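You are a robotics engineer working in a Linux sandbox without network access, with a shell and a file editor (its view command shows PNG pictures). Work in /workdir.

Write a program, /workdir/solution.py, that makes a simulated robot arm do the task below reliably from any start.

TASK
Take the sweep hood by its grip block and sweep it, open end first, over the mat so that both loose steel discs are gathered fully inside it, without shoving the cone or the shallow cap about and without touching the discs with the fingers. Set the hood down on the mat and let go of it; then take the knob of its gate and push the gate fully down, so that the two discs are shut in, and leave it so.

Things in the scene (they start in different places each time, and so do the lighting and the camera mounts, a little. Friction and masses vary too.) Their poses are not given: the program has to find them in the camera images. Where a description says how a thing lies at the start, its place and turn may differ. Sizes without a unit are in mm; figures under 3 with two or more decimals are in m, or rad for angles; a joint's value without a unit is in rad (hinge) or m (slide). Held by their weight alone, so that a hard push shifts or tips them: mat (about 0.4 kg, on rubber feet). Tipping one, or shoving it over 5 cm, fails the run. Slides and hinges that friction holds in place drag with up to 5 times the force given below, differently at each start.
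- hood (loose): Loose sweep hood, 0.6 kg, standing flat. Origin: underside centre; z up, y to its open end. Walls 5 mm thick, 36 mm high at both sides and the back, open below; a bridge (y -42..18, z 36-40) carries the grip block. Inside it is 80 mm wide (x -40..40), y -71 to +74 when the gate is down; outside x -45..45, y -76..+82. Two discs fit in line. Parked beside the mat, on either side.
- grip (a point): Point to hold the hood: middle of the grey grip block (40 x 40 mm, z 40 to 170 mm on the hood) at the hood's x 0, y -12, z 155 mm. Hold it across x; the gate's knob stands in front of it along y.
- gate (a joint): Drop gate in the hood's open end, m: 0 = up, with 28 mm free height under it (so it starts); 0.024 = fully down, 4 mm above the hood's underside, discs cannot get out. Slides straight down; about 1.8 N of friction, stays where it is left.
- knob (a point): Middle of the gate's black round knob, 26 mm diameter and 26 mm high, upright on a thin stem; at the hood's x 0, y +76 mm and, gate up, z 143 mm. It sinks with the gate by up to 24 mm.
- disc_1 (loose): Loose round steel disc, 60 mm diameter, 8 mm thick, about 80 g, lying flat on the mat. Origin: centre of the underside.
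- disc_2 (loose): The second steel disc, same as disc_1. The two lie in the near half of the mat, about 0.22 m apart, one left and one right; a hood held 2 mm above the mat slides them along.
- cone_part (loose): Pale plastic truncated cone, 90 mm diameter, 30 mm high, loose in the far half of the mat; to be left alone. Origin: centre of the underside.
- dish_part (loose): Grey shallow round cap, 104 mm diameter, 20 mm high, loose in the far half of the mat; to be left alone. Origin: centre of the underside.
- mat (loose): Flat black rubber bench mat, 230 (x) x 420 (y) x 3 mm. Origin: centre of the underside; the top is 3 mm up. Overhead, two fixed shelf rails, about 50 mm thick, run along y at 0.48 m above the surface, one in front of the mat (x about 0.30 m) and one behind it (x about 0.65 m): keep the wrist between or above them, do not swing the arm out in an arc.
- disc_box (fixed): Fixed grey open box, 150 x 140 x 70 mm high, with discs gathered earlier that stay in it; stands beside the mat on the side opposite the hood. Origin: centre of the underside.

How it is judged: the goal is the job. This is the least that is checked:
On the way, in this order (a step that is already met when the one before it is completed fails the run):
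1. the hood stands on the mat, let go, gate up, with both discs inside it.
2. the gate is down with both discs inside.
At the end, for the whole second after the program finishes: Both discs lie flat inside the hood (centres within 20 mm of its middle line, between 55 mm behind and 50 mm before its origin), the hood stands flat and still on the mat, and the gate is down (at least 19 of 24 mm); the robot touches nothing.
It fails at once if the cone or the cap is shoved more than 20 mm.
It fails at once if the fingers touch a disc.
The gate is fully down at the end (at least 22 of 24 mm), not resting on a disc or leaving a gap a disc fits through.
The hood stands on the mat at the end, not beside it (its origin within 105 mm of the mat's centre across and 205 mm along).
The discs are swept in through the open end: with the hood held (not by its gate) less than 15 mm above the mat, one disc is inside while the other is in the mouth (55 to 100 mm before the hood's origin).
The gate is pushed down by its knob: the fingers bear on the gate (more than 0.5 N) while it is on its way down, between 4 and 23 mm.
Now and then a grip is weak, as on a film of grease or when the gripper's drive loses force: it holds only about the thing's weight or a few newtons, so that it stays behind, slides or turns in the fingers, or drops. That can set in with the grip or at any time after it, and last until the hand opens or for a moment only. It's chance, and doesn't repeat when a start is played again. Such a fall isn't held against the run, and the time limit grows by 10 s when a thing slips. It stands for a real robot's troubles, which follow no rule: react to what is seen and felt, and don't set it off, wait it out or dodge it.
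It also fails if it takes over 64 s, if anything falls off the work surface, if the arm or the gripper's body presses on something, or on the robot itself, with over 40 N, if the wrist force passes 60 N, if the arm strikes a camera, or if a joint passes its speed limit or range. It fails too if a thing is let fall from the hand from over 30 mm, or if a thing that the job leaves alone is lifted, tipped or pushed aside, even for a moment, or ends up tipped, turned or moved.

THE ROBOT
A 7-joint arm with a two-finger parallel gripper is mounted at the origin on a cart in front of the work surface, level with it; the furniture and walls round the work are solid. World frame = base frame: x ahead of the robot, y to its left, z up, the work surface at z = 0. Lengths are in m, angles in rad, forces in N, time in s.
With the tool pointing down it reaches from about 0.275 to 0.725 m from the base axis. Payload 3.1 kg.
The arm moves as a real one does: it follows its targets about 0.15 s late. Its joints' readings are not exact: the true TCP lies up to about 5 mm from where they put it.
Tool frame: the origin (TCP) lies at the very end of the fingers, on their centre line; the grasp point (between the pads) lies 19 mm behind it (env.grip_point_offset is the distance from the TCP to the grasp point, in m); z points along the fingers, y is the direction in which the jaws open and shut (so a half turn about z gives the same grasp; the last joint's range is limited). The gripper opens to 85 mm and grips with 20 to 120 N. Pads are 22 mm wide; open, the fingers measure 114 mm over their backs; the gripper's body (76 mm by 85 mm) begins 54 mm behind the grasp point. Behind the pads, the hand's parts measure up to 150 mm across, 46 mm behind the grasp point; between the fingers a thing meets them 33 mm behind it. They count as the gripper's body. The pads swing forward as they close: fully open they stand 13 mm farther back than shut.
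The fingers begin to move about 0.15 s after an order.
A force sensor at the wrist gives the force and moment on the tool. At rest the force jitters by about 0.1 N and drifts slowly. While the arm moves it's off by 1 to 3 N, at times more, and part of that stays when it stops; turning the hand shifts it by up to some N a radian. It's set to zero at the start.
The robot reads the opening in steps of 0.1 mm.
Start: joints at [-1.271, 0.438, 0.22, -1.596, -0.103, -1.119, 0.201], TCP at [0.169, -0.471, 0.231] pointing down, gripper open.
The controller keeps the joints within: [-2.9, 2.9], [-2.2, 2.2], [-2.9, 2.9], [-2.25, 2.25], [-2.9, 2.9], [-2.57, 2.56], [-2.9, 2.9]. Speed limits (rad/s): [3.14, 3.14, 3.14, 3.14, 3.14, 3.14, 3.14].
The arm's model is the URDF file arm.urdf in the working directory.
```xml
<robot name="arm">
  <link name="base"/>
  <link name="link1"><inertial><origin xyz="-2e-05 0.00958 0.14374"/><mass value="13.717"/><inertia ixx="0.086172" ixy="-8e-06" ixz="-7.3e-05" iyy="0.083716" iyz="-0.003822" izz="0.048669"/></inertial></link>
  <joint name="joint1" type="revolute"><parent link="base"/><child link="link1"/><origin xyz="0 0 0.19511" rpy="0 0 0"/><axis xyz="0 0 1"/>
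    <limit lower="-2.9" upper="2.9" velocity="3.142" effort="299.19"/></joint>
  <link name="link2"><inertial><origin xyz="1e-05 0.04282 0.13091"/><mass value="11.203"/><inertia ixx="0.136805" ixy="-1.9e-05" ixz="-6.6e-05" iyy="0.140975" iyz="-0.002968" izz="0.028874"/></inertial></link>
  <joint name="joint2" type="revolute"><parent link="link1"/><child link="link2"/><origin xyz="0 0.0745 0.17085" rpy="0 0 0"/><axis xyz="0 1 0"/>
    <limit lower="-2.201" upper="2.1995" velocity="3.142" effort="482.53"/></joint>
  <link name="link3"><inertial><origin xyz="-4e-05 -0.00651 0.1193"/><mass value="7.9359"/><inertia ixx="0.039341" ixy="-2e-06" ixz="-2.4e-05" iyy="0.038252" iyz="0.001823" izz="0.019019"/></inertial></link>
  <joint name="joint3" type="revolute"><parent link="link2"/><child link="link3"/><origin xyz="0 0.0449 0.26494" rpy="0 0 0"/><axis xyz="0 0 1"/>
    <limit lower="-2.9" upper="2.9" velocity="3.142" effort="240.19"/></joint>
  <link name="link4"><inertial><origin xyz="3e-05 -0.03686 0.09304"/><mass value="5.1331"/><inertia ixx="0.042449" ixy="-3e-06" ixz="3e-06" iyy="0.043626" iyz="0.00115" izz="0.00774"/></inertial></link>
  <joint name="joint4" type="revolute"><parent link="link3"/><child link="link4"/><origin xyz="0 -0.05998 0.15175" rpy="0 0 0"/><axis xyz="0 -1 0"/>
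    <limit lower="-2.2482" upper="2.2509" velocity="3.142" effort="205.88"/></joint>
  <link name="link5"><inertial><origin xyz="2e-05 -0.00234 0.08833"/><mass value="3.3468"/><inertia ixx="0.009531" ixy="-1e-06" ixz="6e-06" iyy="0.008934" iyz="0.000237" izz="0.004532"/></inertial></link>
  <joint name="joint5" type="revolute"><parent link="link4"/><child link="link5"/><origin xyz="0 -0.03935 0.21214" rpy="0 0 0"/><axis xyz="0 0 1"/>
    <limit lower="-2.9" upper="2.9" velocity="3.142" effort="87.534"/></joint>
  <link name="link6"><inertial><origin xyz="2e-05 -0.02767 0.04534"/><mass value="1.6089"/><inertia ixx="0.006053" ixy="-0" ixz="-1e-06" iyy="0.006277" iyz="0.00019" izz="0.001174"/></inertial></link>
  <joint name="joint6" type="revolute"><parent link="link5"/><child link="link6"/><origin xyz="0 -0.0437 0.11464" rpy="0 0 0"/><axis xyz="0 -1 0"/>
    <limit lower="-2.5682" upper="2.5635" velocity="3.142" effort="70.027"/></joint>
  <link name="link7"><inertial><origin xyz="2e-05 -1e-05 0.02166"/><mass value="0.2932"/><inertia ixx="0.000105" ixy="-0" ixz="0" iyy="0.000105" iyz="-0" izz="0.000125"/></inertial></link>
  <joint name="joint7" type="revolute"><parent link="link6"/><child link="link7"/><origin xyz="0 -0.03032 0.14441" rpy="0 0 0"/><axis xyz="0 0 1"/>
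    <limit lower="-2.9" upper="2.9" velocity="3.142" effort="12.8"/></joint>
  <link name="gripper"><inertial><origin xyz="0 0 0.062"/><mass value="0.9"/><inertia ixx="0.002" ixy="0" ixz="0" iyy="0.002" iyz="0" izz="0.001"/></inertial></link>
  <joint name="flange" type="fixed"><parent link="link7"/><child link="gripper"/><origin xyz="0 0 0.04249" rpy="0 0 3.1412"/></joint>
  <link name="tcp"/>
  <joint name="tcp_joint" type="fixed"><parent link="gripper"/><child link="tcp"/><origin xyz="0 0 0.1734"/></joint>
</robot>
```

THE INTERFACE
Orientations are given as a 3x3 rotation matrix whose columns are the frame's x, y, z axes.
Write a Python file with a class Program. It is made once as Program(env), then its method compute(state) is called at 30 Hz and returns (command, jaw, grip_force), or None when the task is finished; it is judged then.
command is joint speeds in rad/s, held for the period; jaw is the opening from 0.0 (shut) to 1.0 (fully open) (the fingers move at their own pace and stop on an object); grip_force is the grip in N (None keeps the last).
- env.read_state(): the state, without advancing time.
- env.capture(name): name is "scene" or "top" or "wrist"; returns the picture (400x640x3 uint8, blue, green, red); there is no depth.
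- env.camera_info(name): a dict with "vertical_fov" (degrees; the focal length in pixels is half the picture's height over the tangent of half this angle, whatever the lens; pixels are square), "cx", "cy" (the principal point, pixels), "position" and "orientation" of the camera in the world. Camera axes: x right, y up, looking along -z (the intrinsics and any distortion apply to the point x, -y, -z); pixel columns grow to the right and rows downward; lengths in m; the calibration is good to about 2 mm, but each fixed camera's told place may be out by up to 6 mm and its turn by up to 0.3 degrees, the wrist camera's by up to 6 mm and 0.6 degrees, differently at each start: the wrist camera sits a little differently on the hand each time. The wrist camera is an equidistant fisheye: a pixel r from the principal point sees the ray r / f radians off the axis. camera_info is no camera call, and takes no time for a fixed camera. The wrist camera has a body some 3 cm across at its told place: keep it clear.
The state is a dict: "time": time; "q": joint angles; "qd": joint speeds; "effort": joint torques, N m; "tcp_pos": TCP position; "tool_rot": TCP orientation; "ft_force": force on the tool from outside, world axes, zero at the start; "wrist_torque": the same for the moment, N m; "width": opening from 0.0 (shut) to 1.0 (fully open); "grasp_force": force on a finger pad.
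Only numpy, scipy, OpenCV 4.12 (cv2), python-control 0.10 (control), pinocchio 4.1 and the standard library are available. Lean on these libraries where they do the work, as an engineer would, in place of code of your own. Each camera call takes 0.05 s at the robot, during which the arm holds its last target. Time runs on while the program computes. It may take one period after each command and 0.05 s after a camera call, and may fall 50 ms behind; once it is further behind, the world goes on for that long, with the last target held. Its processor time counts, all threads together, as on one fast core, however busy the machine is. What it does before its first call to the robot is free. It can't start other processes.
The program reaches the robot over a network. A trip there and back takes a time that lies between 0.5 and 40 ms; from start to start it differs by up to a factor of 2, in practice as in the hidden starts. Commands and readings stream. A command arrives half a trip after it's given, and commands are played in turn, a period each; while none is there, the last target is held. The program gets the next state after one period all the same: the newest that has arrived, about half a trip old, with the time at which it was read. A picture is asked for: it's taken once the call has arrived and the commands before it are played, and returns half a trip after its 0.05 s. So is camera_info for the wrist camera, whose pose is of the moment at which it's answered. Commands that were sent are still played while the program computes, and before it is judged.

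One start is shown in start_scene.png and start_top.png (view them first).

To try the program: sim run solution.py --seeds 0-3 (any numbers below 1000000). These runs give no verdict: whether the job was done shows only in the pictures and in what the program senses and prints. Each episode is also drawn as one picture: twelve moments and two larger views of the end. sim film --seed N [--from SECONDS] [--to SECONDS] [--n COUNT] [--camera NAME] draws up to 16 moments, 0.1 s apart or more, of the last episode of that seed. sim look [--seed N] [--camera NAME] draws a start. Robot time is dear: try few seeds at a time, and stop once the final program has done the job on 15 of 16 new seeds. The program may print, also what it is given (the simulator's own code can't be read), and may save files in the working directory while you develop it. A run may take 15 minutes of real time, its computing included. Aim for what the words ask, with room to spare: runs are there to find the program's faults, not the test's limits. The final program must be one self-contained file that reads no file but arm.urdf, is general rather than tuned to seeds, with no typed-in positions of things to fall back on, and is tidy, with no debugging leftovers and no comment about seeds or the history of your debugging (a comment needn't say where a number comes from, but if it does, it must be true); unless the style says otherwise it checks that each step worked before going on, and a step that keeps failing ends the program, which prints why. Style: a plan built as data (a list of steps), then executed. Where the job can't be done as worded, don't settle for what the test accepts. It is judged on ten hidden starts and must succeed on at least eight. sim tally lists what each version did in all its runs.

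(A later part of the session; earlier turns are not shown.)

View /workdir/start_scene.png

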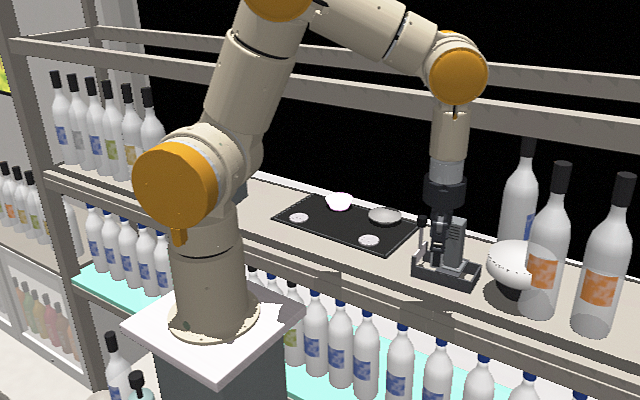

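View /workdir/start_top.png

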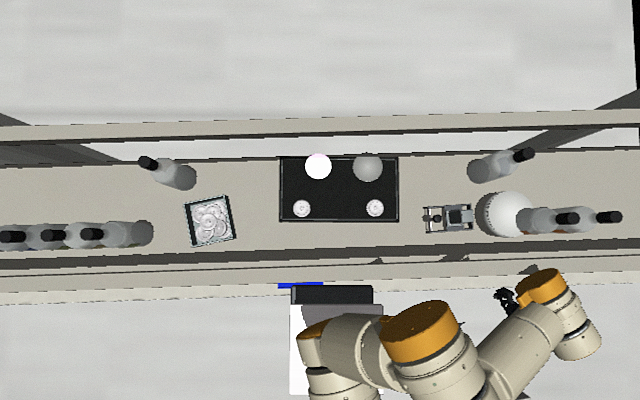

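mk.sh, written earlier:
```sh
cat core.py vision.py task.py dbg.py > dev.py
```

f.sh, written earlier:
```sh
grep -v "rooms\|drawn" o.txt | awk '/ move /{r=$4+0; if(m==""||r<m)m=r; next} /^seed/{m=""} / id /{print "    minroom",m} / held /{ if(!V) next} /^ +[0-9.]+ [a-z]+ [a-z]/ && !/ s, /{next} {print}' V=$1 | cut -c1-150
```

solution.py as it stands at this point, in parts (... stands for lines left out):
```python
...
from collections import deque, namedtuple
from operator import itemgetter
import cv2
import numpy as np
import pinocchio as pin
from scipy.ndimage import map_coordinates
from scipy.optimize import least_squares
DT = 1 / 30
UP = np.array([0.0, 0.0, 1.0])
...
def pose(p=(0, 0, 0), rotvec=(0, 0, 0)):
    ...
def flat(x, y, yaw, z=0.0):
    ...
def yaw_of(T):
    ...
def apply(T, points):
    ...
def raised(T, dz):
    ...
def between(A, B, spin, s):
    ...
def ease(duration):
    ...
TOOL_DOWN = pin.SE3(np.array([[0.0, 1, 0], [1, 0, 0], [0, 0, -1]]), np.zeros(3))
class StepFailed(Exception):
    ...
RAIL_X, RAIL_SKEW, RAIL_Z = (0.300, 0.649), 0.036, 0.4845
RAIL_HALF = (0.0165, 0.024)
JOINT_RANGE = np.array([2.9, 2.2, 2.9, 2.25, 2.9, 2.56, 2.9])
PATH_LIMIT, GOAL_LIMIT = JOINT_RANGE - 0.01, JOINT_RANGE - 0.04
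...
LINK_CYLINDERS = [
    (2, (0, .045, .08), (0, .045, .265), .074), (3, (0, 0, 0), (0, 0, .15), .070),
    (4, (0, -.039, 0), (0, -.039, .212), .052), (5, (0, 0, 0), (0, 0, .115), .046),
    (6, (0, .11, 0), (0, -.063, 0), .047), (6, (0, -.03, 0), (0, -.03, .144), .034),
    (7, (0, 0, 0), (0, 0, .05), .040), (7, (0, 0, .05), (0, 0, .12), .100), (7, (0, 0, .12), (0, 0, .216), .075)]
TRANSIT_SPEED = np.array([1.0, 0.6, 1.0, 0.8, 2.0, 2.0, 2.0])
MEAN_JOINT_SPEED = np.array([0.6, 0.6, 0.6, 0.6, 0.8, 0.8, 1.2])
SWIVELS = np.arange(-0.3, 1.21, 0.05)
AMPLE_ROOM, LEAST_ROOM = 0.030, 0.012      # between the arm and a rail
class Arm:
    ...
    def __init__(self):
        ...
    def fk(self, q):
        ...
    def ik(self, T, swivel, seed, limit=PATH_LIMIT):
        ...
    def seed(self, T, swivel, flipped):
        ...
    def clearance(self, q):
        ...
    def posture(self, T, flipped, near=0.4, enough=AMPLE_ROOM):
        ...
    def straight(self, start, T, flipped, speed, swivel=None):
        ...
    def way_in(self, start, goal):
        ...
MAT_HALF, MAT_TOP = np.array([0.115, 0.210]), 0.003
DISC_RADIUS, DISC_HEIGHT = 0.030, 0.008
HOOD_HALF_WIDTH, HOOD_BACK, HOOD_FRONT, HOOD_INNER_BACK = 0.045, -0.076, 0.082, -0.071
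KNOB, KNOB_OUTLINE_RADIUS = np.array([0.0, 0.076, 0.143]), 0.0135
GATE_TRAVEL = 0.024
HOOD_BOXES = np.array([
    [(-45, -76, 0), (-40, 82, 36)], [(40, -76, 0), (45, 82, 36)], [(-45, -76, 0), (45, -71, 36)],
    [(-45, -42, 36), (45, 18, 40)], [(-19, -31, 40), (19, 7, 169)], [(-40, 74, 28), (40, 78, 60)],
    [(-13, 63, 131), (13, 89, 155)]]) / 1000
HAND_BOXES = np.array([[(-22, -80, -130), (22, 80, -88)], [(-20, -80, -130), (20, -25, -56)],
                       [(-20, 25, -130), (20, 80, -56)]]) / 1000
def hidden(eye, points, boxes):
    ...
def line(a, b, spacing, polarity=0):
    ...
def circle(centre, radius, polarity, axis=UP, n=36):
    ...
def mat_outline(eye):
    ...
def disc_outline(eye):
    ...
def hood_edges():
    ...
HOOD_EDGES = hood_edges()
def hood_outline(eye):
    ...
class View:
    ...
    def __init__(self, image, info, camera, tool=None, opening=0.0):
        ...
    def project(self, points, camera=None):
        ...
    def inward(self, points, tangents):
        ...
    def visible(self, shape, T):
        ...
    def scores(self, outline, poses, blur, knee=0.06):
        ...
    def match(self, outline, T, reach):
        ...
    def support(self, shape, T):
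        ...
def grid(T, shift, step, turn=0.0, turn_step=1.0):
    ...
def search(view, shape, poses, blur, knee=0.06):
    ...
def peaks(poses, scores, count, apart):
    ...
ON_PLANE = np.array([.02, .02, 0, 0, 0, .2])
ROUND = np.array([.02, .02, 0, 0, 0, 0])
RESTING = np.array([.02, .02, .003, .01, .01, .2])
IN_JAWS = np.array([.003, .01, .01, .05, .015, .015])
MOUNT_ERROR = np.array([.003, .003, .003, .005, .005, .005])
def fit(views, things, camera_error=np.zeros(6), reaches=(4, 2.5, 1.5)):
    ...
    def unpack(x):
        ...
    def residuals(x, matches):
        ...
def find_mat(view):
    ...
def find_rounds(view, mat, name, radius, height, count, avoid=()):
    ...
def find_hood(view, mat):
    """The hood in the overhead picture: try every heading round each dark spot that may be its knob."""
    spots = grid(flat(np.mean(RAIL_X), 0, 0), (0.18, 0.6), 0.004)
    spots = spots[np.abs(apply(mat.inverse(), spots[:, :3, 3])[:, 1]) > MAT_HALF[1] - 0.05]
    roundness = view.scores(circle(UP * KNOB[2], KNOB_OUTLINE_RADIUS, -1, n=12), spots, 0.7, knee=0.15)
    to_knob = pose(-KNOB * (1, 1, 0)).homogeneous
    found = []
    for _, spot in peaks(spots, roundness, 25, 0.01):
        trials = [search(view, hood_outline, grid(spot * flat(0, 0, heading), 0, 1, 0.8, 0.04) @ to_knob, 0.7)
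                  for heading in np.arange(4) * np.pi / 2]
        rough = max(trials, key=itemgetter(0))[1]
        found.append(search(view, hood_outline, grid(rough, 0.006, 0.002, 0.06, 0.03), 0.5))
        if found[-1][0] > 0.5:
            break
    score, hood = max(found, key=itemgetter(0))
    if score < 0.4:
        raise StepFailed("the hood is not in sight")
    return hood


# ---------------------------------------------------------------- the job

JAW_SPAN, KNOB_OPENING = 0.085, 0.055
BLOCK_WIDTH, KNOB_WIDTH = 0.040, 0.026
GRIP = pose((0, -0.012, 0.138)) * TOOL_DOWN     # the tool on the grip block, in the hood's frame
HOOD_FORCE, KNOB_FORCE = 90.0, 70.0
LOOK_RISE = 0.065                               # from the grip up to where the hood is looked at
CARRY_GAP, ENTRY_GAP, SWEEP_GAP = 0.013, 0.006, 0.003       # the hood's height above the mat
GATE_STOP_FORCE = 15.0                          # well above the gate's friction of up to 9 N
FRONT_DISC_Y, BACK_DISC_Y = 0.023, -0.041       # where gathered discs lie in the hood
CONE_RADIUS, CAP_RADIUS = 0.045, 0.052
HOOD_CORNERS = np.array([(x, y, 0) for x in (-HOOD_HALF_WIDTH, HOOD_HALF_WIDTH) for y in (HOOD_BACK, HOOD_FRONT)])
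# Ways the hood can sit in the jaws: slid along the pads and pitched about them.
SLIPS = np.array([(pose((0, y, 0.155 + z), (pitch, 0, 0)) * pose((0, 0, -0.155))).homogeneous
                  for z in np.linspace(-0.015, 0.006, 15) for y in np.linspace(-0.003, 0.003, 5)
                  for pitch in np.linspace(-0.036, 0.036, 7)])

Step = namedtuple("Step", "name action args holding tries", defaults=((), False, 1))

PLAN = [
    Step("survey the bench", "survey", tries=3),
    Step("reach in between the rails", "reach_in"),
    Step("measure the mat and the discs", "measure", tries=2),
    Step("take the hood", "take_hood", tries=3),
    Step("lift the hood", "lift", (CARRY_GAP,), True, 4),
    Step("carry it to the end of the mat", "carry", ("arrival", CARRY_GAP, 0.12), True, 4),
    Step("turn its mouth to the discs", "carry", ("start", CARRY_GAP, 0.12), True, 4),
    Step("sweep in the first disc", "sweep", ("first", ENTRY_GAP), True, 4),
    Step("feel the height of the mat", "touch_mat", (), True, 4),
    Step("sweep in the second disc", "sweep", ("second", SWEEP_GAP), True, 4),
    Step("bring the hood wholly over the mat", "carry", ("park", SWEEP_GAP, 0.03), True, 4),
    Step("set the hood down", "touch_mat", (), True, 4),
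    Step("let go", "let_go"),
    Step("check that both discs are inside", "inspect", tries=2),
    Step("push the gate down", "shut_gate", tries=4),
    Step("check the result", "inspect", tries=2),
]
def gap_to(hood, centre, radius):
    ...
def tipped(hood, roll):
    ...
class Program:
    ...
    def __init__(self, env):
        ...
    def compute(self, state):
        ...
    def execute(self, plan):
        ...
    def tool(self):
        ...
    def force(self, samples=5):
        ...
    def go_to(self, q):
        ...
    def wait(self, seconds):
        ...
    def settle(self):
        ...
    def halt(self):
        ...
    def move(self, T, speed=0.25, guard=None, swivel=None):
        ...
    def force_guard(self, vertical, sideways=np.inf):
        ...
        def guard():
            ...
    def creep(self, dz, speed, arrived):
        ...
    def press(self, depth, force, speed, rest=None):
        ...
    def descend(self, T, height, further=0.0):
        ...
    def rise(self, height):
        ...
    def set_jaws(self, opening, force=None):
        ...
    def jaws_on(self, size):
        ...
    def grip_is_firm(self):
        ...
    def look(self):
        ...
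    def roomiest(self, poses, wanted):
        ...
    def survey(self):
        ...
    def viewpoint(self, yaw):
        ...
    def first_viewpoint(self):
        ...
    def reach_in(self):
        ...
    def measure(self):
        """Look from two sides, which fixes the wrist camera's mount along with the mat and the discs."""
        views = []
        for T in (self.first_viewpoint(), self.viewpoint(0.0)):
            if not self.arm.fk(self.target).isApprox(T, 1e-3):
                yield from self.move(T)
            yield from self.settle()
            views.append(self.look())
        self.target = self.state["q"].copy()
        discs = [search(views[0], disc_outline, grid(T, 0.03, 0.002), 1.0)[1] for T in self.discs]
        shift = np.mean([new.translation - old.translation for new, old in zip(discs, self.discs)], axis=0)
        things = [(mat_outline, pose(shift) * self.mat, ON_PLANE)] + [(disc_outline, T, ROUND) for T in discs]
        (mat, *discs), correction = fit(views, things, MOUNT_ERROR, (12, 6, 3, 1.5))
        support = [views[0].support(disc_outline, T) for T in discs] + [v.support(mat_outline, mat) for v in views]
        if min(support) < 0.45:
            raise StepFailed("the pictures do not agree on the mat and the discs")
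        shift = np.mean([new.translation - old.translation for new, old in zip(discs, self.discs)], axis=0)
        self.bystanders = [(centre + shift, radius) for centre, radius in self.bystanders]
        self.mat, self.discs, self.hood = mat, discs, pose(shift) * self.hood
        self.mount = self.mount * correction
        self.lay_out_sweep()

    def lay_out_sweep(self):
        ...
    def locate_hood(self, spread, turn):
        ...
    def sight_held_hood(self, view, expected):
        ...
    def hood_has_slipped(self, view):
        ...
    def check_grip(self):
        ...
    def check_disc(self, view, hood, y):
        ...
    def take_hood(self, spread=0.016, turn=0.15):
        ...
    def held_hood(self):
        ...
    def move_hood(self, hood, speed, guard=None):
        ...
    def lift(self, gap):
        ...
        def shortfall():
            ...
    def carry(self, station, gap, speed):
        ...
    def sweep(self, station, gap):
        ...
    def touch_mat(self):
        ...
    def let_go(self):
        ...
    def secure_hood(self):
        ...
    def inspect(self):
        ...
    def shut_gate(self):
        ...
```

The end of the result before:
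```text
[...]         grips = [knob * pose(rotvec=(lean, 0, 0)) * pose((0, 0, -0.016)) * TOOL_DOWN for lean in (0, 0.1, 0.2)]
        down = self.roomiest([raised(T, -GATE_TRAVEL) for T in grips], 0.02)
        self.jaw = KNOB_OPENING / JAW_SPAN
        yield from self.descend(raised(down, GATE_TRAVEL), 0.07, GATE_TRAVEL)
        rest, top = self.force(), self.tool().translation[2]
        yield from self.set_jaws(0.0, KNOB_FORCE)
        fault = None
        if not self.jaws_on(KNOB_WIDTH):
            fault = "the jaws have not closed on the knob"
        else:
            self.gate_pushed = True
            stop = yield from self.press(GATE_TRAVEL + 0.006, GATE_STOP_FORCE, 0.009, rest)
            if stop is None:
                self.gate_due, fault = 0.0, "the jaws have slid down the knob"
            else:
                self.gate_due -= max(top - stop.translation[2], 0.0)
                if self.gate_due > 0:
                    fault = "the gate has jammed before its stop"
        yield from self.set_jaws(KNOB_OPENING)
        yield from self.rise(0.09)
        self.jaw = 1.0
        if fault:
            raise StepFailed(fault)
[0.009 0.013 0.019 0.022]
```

```bash
cd /workdir; python3 - <<'E'
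s=open('task.py').read()
s=s.replace('Step("let go", "let_go"),','Step("let go", "let_go", tries=2),')
s=s.replace('''            views.append(self.look())
        self.target = self.state["q"].copy()''','''            views.append(self.look())
        self.target = self.state["q"].copy()    # at rest, the readings show where the arm's own target is''')
open('task.py','w').write(s)
E
sh mk.sh; sim run solution.py --seeds 100-107
```

```text
seed 100: ran (39.81 s, 1.84 s of it while the program computed)
  peaks (forces smoothed over 0.04 s; joint_speed as a share of its limit): {'wrist_N': 26.67, 'joint_speed': 0.68}
  printed:
    Done: both discs are shut in the hood.
seed 101: ran (41.11 s, 1.14 s of it while the program computed)
  peaks (forces smoothed over 0.04 s; joint_speed as a share of its limit): {'wrist_N': 21.6, 'joint_speed': 0.7}
  printed:
    Done: both discs are shut in the hood.
seed 102: ran (41.63 s, 1.1 s of it while the program computed)
  peaks (forces smoothed over 0.04 s; joint_speed as a share of its limit): {'wrist_N': 23.09, 'joint_speed': 0.7}
  printed:
    Done: both discs are shut in the hood.
seed 103: ran (39.78 s, 1.18 s of it while the program computed)
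  peaks (forces smoothed over 0.04 s; joint_speed as a share of its limit): {'wrist_N': 25.47, 'joint_speed': 0.68}
  printed:
    Done: both discs are shut in the hood.
seed 104: ran (38.67 s, 0.98 s of it while the program computed)
  peaks (forces smoothed over 0.04 s; joint_speed as a share of its limit): {'wrist_N': 23.85, 'joint_speed': 0.68}
  printed:
    Done: both discs are shut in the hood.
seed 105: ran (56.25 s, 1.91 s of it while the program computed)
  peaks (forces smoothed over 0.04 s; joint_speed as a share of its limit): {'wrist_N': 24.93, 'joint_speed': 0.7}
  printed:
    11.0 s, lift the hood: the hood has slipped
    18.3 s, lift the hood: the hood has slipped
    Done: both discs are shut in the hood.
seed 106: ran (46.96 s, 1.35 s of it while the program computed)
  peaks (forces smoothed over 0.04 s; joint_speed as a share of its limit): {'wrist_N': 25.03, 'joint_speed': 0.68}
  printed:
    13.8 s, carry it to the end of the mat: the hood has slipped
    Done: both discs are shut in the hood.
seed 107: ran (42.81 s, 2.17 s of it while the program computed)
  peaks (forces smoothed over 0.04 s; joint_speed as a share of its limit): {'wrist_N': 8.81, 'joint_speed': 0.7}
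  printed:
    17.0 s, turn its mouth to the discs: the hood has slipped
    25.1 s, turn its mouth to the discs: the hood has slipped
    33.4 s, turn its mouth to the discs: the hood has slipped
    41.5 s, turn its mouth to the discs: the hood has slipped
    Giving up: could not turn its mouth to the discs.
seed 100 drawn, picture: /workdir/pics/film_43_100.png
seed 101 drawn, picture: /workdir/pics/film_43_101.png
seed 102 drawn, picture: /workdir/pics/film_43_102.png
seed 103 drawn, picture: /workdir/pics/film_43_103.png
seed 104 drawn, picture: /workdir/pics/film_43_104.png
seed 105 drawn, picture: /workdir/pics/film_43_105.png
seed 106 drawn, picture: /workdir/pics/film_43_106.png
seed 107 drawn, picture: /workdir/pics/film_43_107.png
8 run
```

```bash
cd /workdir; sim run dev.py --seeds 105-107 > o.txt; sh f.sh 1 | grep -v "peak \|disc \["
```

```text
seed 105: ran (41.18 s, 0.98 s of it while the program computed)
  peaks (forces smoothed over 0.04 s; joint_speed as a share of its limit): {'wrist_N': 23.33, 'joint_speed': 0.7}
  printed:
       hood [0.5265 0.348  0.    ] 0.03 0.03519600855188063 -0.014299819614710586 False
       support [1.   0.81 0.9  0.9 ] [-0.0044 -0.0021  0.002 ] [0.0011 0.0014 0.0001]
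       gap 0.040067770592304076 [0.4719 0.1143 0.    ] [ 0.4816 -0.1052  0.    ] -0.06485879655017107 -0.09548052573997189 slant 0.0
       hood [0.0036 0.0054 0.0019] [-0.0058  0.0039  0.0085] 0.9660493827160493
       held [-0.0994 -1.8242  1.321 ] [-0.012   0.0054  0.0002] 0.91 [-2.6342 -5.5968  0.564 ] 38.57745901639344 93.63314151763916 z -2.6 [ 0.1359 -0.
       held [ 0.3177 -0.0566  0.141 ] [-0.0014 -0.0039 -0.0002] 0.92 [-2.516  -5.9106 -6.0366] 38.57745901639344 92.07018613815308 z 14.5 [-1.5448 -1.
       held [ 0.2773 -0.0178 -0.0444] [-0.0002 -0.0018  0.0005] 0.92 [-2.3625 -5.8709 -5.2761] 38.57745901639344 92.07569718360901 z 12.2 [ 0.0856  0.
       held [0.249  0.0032 0.0907] [-0.0006 -0.0012  0.0001] 0.91 [-2.2886 -5.9292 -5.8442] 38.57745901639344 92.08707690238953 z 12.6 [ 0.737   1.223
       held [ 0.2285  1.2491 -0.5077] [ 0.0108  0.0027 -0.0019] 0.90 [ 0.705  -0.563  -5.6398] 38.57745901639344 91.94246292114258 z 13.0 [-0.5824 -0.
       held [ 0.3262  1.1025 -0.3505] [ 0.0085  0.0009 -0.    ] 0.92 [ 0.6426 -0.4679 -5.4063] 38.57745901639344 91.99060320854187 z 5.0 [ 0.1294  1.6
       held [ 0.3574  0.9672 -0.0144] [ 0.0056 -0.0012 -0.0014] 0.90 [ 0.9326 -0.224  -5.4575] 38.57745901639344 92.00743675231934 z 5.9 [ 0.722   0.2
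       press True [-1.0559  3.0974  9.049 ] [0.4708 0.1479 0.1423] [0.4705 0.1476 0.1426]
       held [ 0.5846  1.5563 -0.1578] [ 0.0106 -0.0017 -0.0004] 0.92 [-0.0312  2.1048  3.5168] 38.57745901639344 93.52304935455322 z 1.2 [ 0.0438 -0.3
       level change 0.0016214346969659925
       held [ 0.3486  1.0575 -0.3704] [ 0.0084 -0.0005  0.0007] 0.92 [ 0.9439 -0.3305 -5.5949] 38.57745901639344 92.26366639137268 z 4.3 [-0.0236 -1.9
       held [ 0.2935  0.6689 -0.2294] [0.0059 0.0006 0.0022] 0.94 [ 0.7479  0.6123 -6.2208] 38.57745901639344 92.22364783287048 z 2.9 [ 0.3198  0.0816
       held [ 0.2619  0.7306 -0.3361] [0.0066 0.0007 0.0014] 0.92 [ 0.6605  0.3732 -5.6662] 38.57745901639344 92.1662986278534 z 2.8 [-1.1026  0.2049 
       press True [ 0.9392  4.3629 11.0361] [ 0.4851 -0.0793  0.1424] [ 0.485  -0.0796  0.1427]
       held [ 0.4263  1.1742 -0.1462] [ 0.009 -0.001  0.002] 0.93 [1.6225 4.8265 5.3127] 38.57745901639344 93.64664912223816 z -0.3 [ 0.0234 -0.0821 -
       level change 7.059377596294047e-05
       hood [ 0.0002  0.0007 -0.0006] [-0.0016  0.0007  0.0025] 0.8975903614457831
       knob 23.843793911007023 [-0.8348 -0.0256  3.4964]
       press True [-5.4541 -2.0484 22.1503] [ 0.4858 -0.167   0.1091] [ 0.4857 -0.1668  0.1093]
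       travel 0.02431117825130885
       hood [-0.0001 -0.0005 -0.0016] [ 0.0004  0.0013 -0.0022] 0.918918918918919
    Done: both discs are shut in the hood.
    minroom 25
    id c8882d
seed 106: ran (38.98 s, 0.88 s of it while the program computed)
  peaks (forces smoothed over 0.04 s; joint_speed as a share of its limit): {'wrist_N': 26.64, 'joint_speed': 0.68}
  printed:
       hood [ 0.4889 -0.3759  0.    ] -0.20999999999999996 0.01969894539318686 -0.005387291511833134 False
       support [1.   1.   0.93 0.9 ] [-0.0006 -0.0015  0.0008] [ 0.0018 -0.003  -0.0007]
       gap 0.0404691807527394 [ 0.4774 -0.1281  0.    ] [0.4709 0.0949 0.    ] -0.07620408858592338 0.09100478794750529 slant 0.0
       hood [-0.0001  0.0011  0.0014] [-0.001   0.0024 -0.0079] 0.9305135951661632
       held [-0.4013  0.0831  0.9973] [-0.0011  0.0102 -0.0023] 0.89 [-1.0966 -4.3794  1.9525] 38.57745901639344 94.20986652374268 z -2.7 [ 0.0386 -0.
       held [ 0.1627  0.0109 -0.0013] [ 0.001  -0.0011  0.0022] 0.90 [-1.0985 -5.0151 -5.8499] 38.57745901639344 92.64341711997986 z 14.5 [-1.998  -1.
       held [0.1477 0.0947 0.0563] [ 0.0017 -0.0008  0.0038] 0.90 [-1.1273 -5.04   -5.3918] 38.57745901639344 92.62543559074402 z 12.2 [-0.3587  0.166
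       held [-0.0239 -0.0522 -0.3165] [0.0019 0.0033 0.0011] 0.87 [-0.8274 -5.1866 -5.4155] 38.57745901639344 92.60039448738098 z 12.5 [-0.5833  1.501
       held [ 0.1008 -0.0041 -0.2748] [0.0025 0.0017 0.0004] 0.88 [-0.6915 -5.2587 -5.428 ] 38.57745901639344 92.6031231880188 z 5.0 [-0.3587  0.8824 
       held [ 0.063  -0.3669 -0.235 ] [-0.0009 -0.0007  0.0018] 0.86 [-0.4204 -5.701  -5.3851] 38.57745901639344 92.62940526008606 z 5.8 [-0.7216  0.4
       press True [-0.9568  2.2786  9.6139] [ 0.4788 -0.1629  0.1419] [ 0.4785 -0.163   0.1423]
       held [-0.1063 -0.5667 -0.1894] [-0.0026 -0.      0.0001] 0.87 [-1.4006 -3.3796  4.1063] 38.57745901639344 93.99555444717407 z 0.9 [-0.1134 -0.3
       level change 0.0012572658695276543
       held [ 0.047  -0.2762 -0.308 ] [0.0001 0.0004 0.001 ] 0.89 [-0.4628 -4.8032 -5.7438] 38.57745901639344 92.94199347496033 z 4.4 [ 0.3297 -1.9848
       held [-0.0959 -0.4434 -0.0613] [-0.0016  0.0021  0.0012] 0.91 [-0.749  -6.035  -5.5518] 38.57745901639344 92.83015608787537 z 2.8 [-0.2726  0.0
       held [-0.0731 -0.2659  0.0263] [-0.001  -0.0001  0.0005] 0.91 [-1.6241 -5.5124 -5.3306] 38.57745901639344 92.69366025924683 z 2.6 [ 1.5021  0.3
       press True [-1.7596  4.2014 17.1528] [0.4866 0.0676 0.1417] [0.4865 0.0675 0.1418]
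       held [-0.2605 -0.4465  0.1661] [-0.0036  0.0013 -0.0002] 0.90 [-3.3594 -1.3766 11.8588] 38.57745901639344 94.85691547393799 z -0.6 [-0.0235  0.
       level change -0.00044230904004904925
       hood [-0.0009 -0.0003  0.0001] [-0.0024  0.0108  0.0009] 0.9057750759878419
       knob 23.843793911007023 [-0.8812  0.2174  1.6531]
       press True [-6.8502 -2.0663 24.9539] [0.4883 0.1567 0.1078] [0.4882 0.1562 0.108 ]
       travel 0.024262228521613305
       hood [-0.0015 -0.0005 -0.0005] [-0.0026  0.0103 -0.0034] 0.8821752265861027
    Done: both discs are shut in the hood.
    minroom 20
    id 5c8fef
seed 107: ran (58.78 s, 1.96 s of it while the program computed)
  peaks (forces smoothed over 0.04 s; joint_speed as a share of its limit): {'wrist_N': 23.38, 'joint_speed': 0.7}
  printed:
       hood [0.4507 0.3771 0.    ] 0.32999999999999996 0.008822980574857512 0.038423482251442834 True
       support [1.   0.78 0.87 0.89] [-0.0023 -0.001   0.0054] [-0.0041 -0.0046 -0.0017]
       gap 0.050001032446461896 [0.4611 0.1184 0.    ] [ 0.4752 -0.137   0.    ] -0.07083789888987094 -0.11588830333020178 slant 0.0
       hood [0.0014 0.0015 0.0016] [-0.0078  0.0062  0.0209] 0.9518072289156626
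       held [-0.8514 -0.3092  1.6144] [ 0.0113  0.0059 -0.0003] 0.83 [-1.6135  3.0426  5.7838] 38.57745901639344 93.34976434707642 z -2.6 [ 0.1978 -0.
       held [ 0.1113 -1.031  -0.7467] [-0.0178  0.0004  0.0008] 0.92 [-2.0478  3.277  -5.0294] 38.57745901639344 91.58738851547241 z 14.3 [ 0.7645 -2.
       held [-0.0274 -0.9721 -0.7054] [-0.0168  0.0032 -0.0005] 0.89 [-2.6311  3.4985 -5.1978] 38.57745901639344 91.56967163085938 z 11.7 [ 0.6398  2.
       held [ 0.1597 -1.1344 -0.4671] [-0.0201  0.0012  0.0021] 0.90 [-1.9512  3.6352 -4.8589] 38.57745901639344 91.42155289649963 z 12.7 [ 1.5287  0.
       held [ 0.2711 -1.1252 -1.4138] [-0.0183  0.0044 -0.0014] 0.91 [-0.3788 -0.046  -5.1759] 38.57745901639344 91.81411027908325 z 13.0 [-0.7052 -0.
    16.9 s, turn its mouth to the discs: the hood has slipped
       held [ 0.2983 -1.1469 -1.2546] [-0.0195  0.004  -0.0018] 0.90 [-0.3788 -0.046  -5.1759] 38.57745901639344 91.81256175041199 z 13.0 [-0.3296 -0.
       press True [-1.9507  1.7587  9.0863] [0.4525 0.2706 0.1418] [0.4526 0.2702 0.1421]
       hood [-0.0006  0.0007  0.0019] [ 0.0053  0.0142 -0.006 ] 0.8567073170731707
       held [-2.341   0.8132  0.6453] [0.0155 0.0176 0.0007] 0.90 [0.7442 0.8001 5.9421] 38.57745901639344 91.52226090431213 z -2.7 [-0.0464 -0.5714 -
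       held [ 2.3572 -5.9344 -2.2182] [-0.0354 -0.0096  0.0041] 0.91 [ 0.0769 -0.2383 -5.3385] 38.464988290398125 90.8084785938263 z 14.3 [ 2.3875 -2.
    24.7 s, turn its mouth to the discs: the hood has slipped
       held [ 2.3501 -5.9487 -2.1329] [-0.0363 -0.0101  0.0036] 0.89 [ 0.0769 -0.2383 -5.3385] 38.464988290398125 90.80828905105591 z 14.5 [ 1.5171 -2
       press True [-0.8809  1.7789  4.2167] [0.4516 0.2708 0.1446] [0.4515 0.2704 0.1451]
       hood [ 0.001  -0.0031  0.0018] [0.0089 0.0207 0.0024] 0.8776758409785933
       held [-3.066   1.4523  0.2254] [0.0123 0.0241 0.0022] 0.91 [0.3617 0.3126 6.8703] 38.57745901639344 91.62325501441956 z -2.6 [ 0.0343 -0.5833  
       held [ 0.1217 -0.4877 -0.0826] [-0.0031 -0.0005 -0.0016] 0.92 [-0.1893 -0.1252 -4.9017] 38.57745901639344 90.7788097858429 z 14.0 [ 1.9627 -2.0
       held [ 0.1557 -0.3803  0.5341] [-0.004  -0.0013  0.0002] 0.90 [-0.078   0.0202 -4.9924] 38.57745901639344 90.83173513412476 z 12.8 [-0.3209 -0.
       held [ 0.1041 -0.2402  0.3139] [-0.0003 -0.0005 -0.0003] 0.91 [-0.0409  0.0071 -5.0553] 38.57745901639344 90.84129452705383 z 5.3 [-1.2478  1.7
       held [ 0.3139 -0.5691  0.1924] [-0.0052 -0.004   0.0001] 0.88 [-0.1618 -0.1754 -5.2585] 38.57745901639344 90.83070516586304 z 5.8 [ 0.8185  0.2
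       press True [-2.4517 -2.1648 13.6674] [0.4595 0.1538 0.1418] [0.4595 0.154  0.142 ]
       held [ 0.2153 -0.9978 -0.0978] [-0.0065 -0.0019 -0.0008] 0.89 [-2.7361 -2.3008  8.3803] 38.57745901639344 92.41469621658325 z -0.6 [ 0.0645 -0.
       level change -0.0004337355700069741
       held [ 0.1888 -0.5272  0.118 ] [-0.0033 -0.0013 -0.001 ] 0.88 [-0.2881  0.1052 -5.4868] 38.57745901639344 90.86506962776184 z 3.5 [ 0.777  -1.6
       held [ 0.2003 -0.6645  0.7473] [-0.0039 -0.0027  0.003 ] 0.89 [-0.1803  0.5404 -5.5142] 38.57745901639344 90.8602237701416 z 2.9 [ 0.188   0.09
       held [ 0.0516 -0.5018  0.7195] [-0.0032 -0.0016  0.0037] 0.90 [-0.1197 -0.3102 -4.9124] 38.57745901639344 90.80456256866455 z 2.7 [-0.798   0.2
       press True [-1.984  -2.1969  9.9   ] [ 0.4825 -0.1082  0.1425] [ 0.4823 -0.1079  0.1427]
       held [ 0.431  -1.0584  0.6016] [-0.0054 -0.0042  0.0045] 0.89 [-2.0784 -2.5512  5.0255] 38.57745901639344 92.01225399971008 z 0.5 [ 0.1972 -0.1
       level change 0.0007252826159023229
       hood [-0.0005 -0.0017 -0.0007] [-0.0024 -0.0066  0.0047] 0.9191616766467066
       knob 23.843793911007023 [-1.6948  0.6401  4.1344]
       press True [-4.0601  2.5946 22.0611] [ 0.4858 -0.2001  0.108 ] [ 0.4857 -0.1997  0.1082]
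       travel 0.024478577184043504
       hood [ 0.0009 -0.0002 -0.001 ] [-0.0012 -0.006  -0.0025] 0.8882175226586103
    Done: both discs are shut in the hood.
    minroom 25
    id 86ff3d
3 run
```

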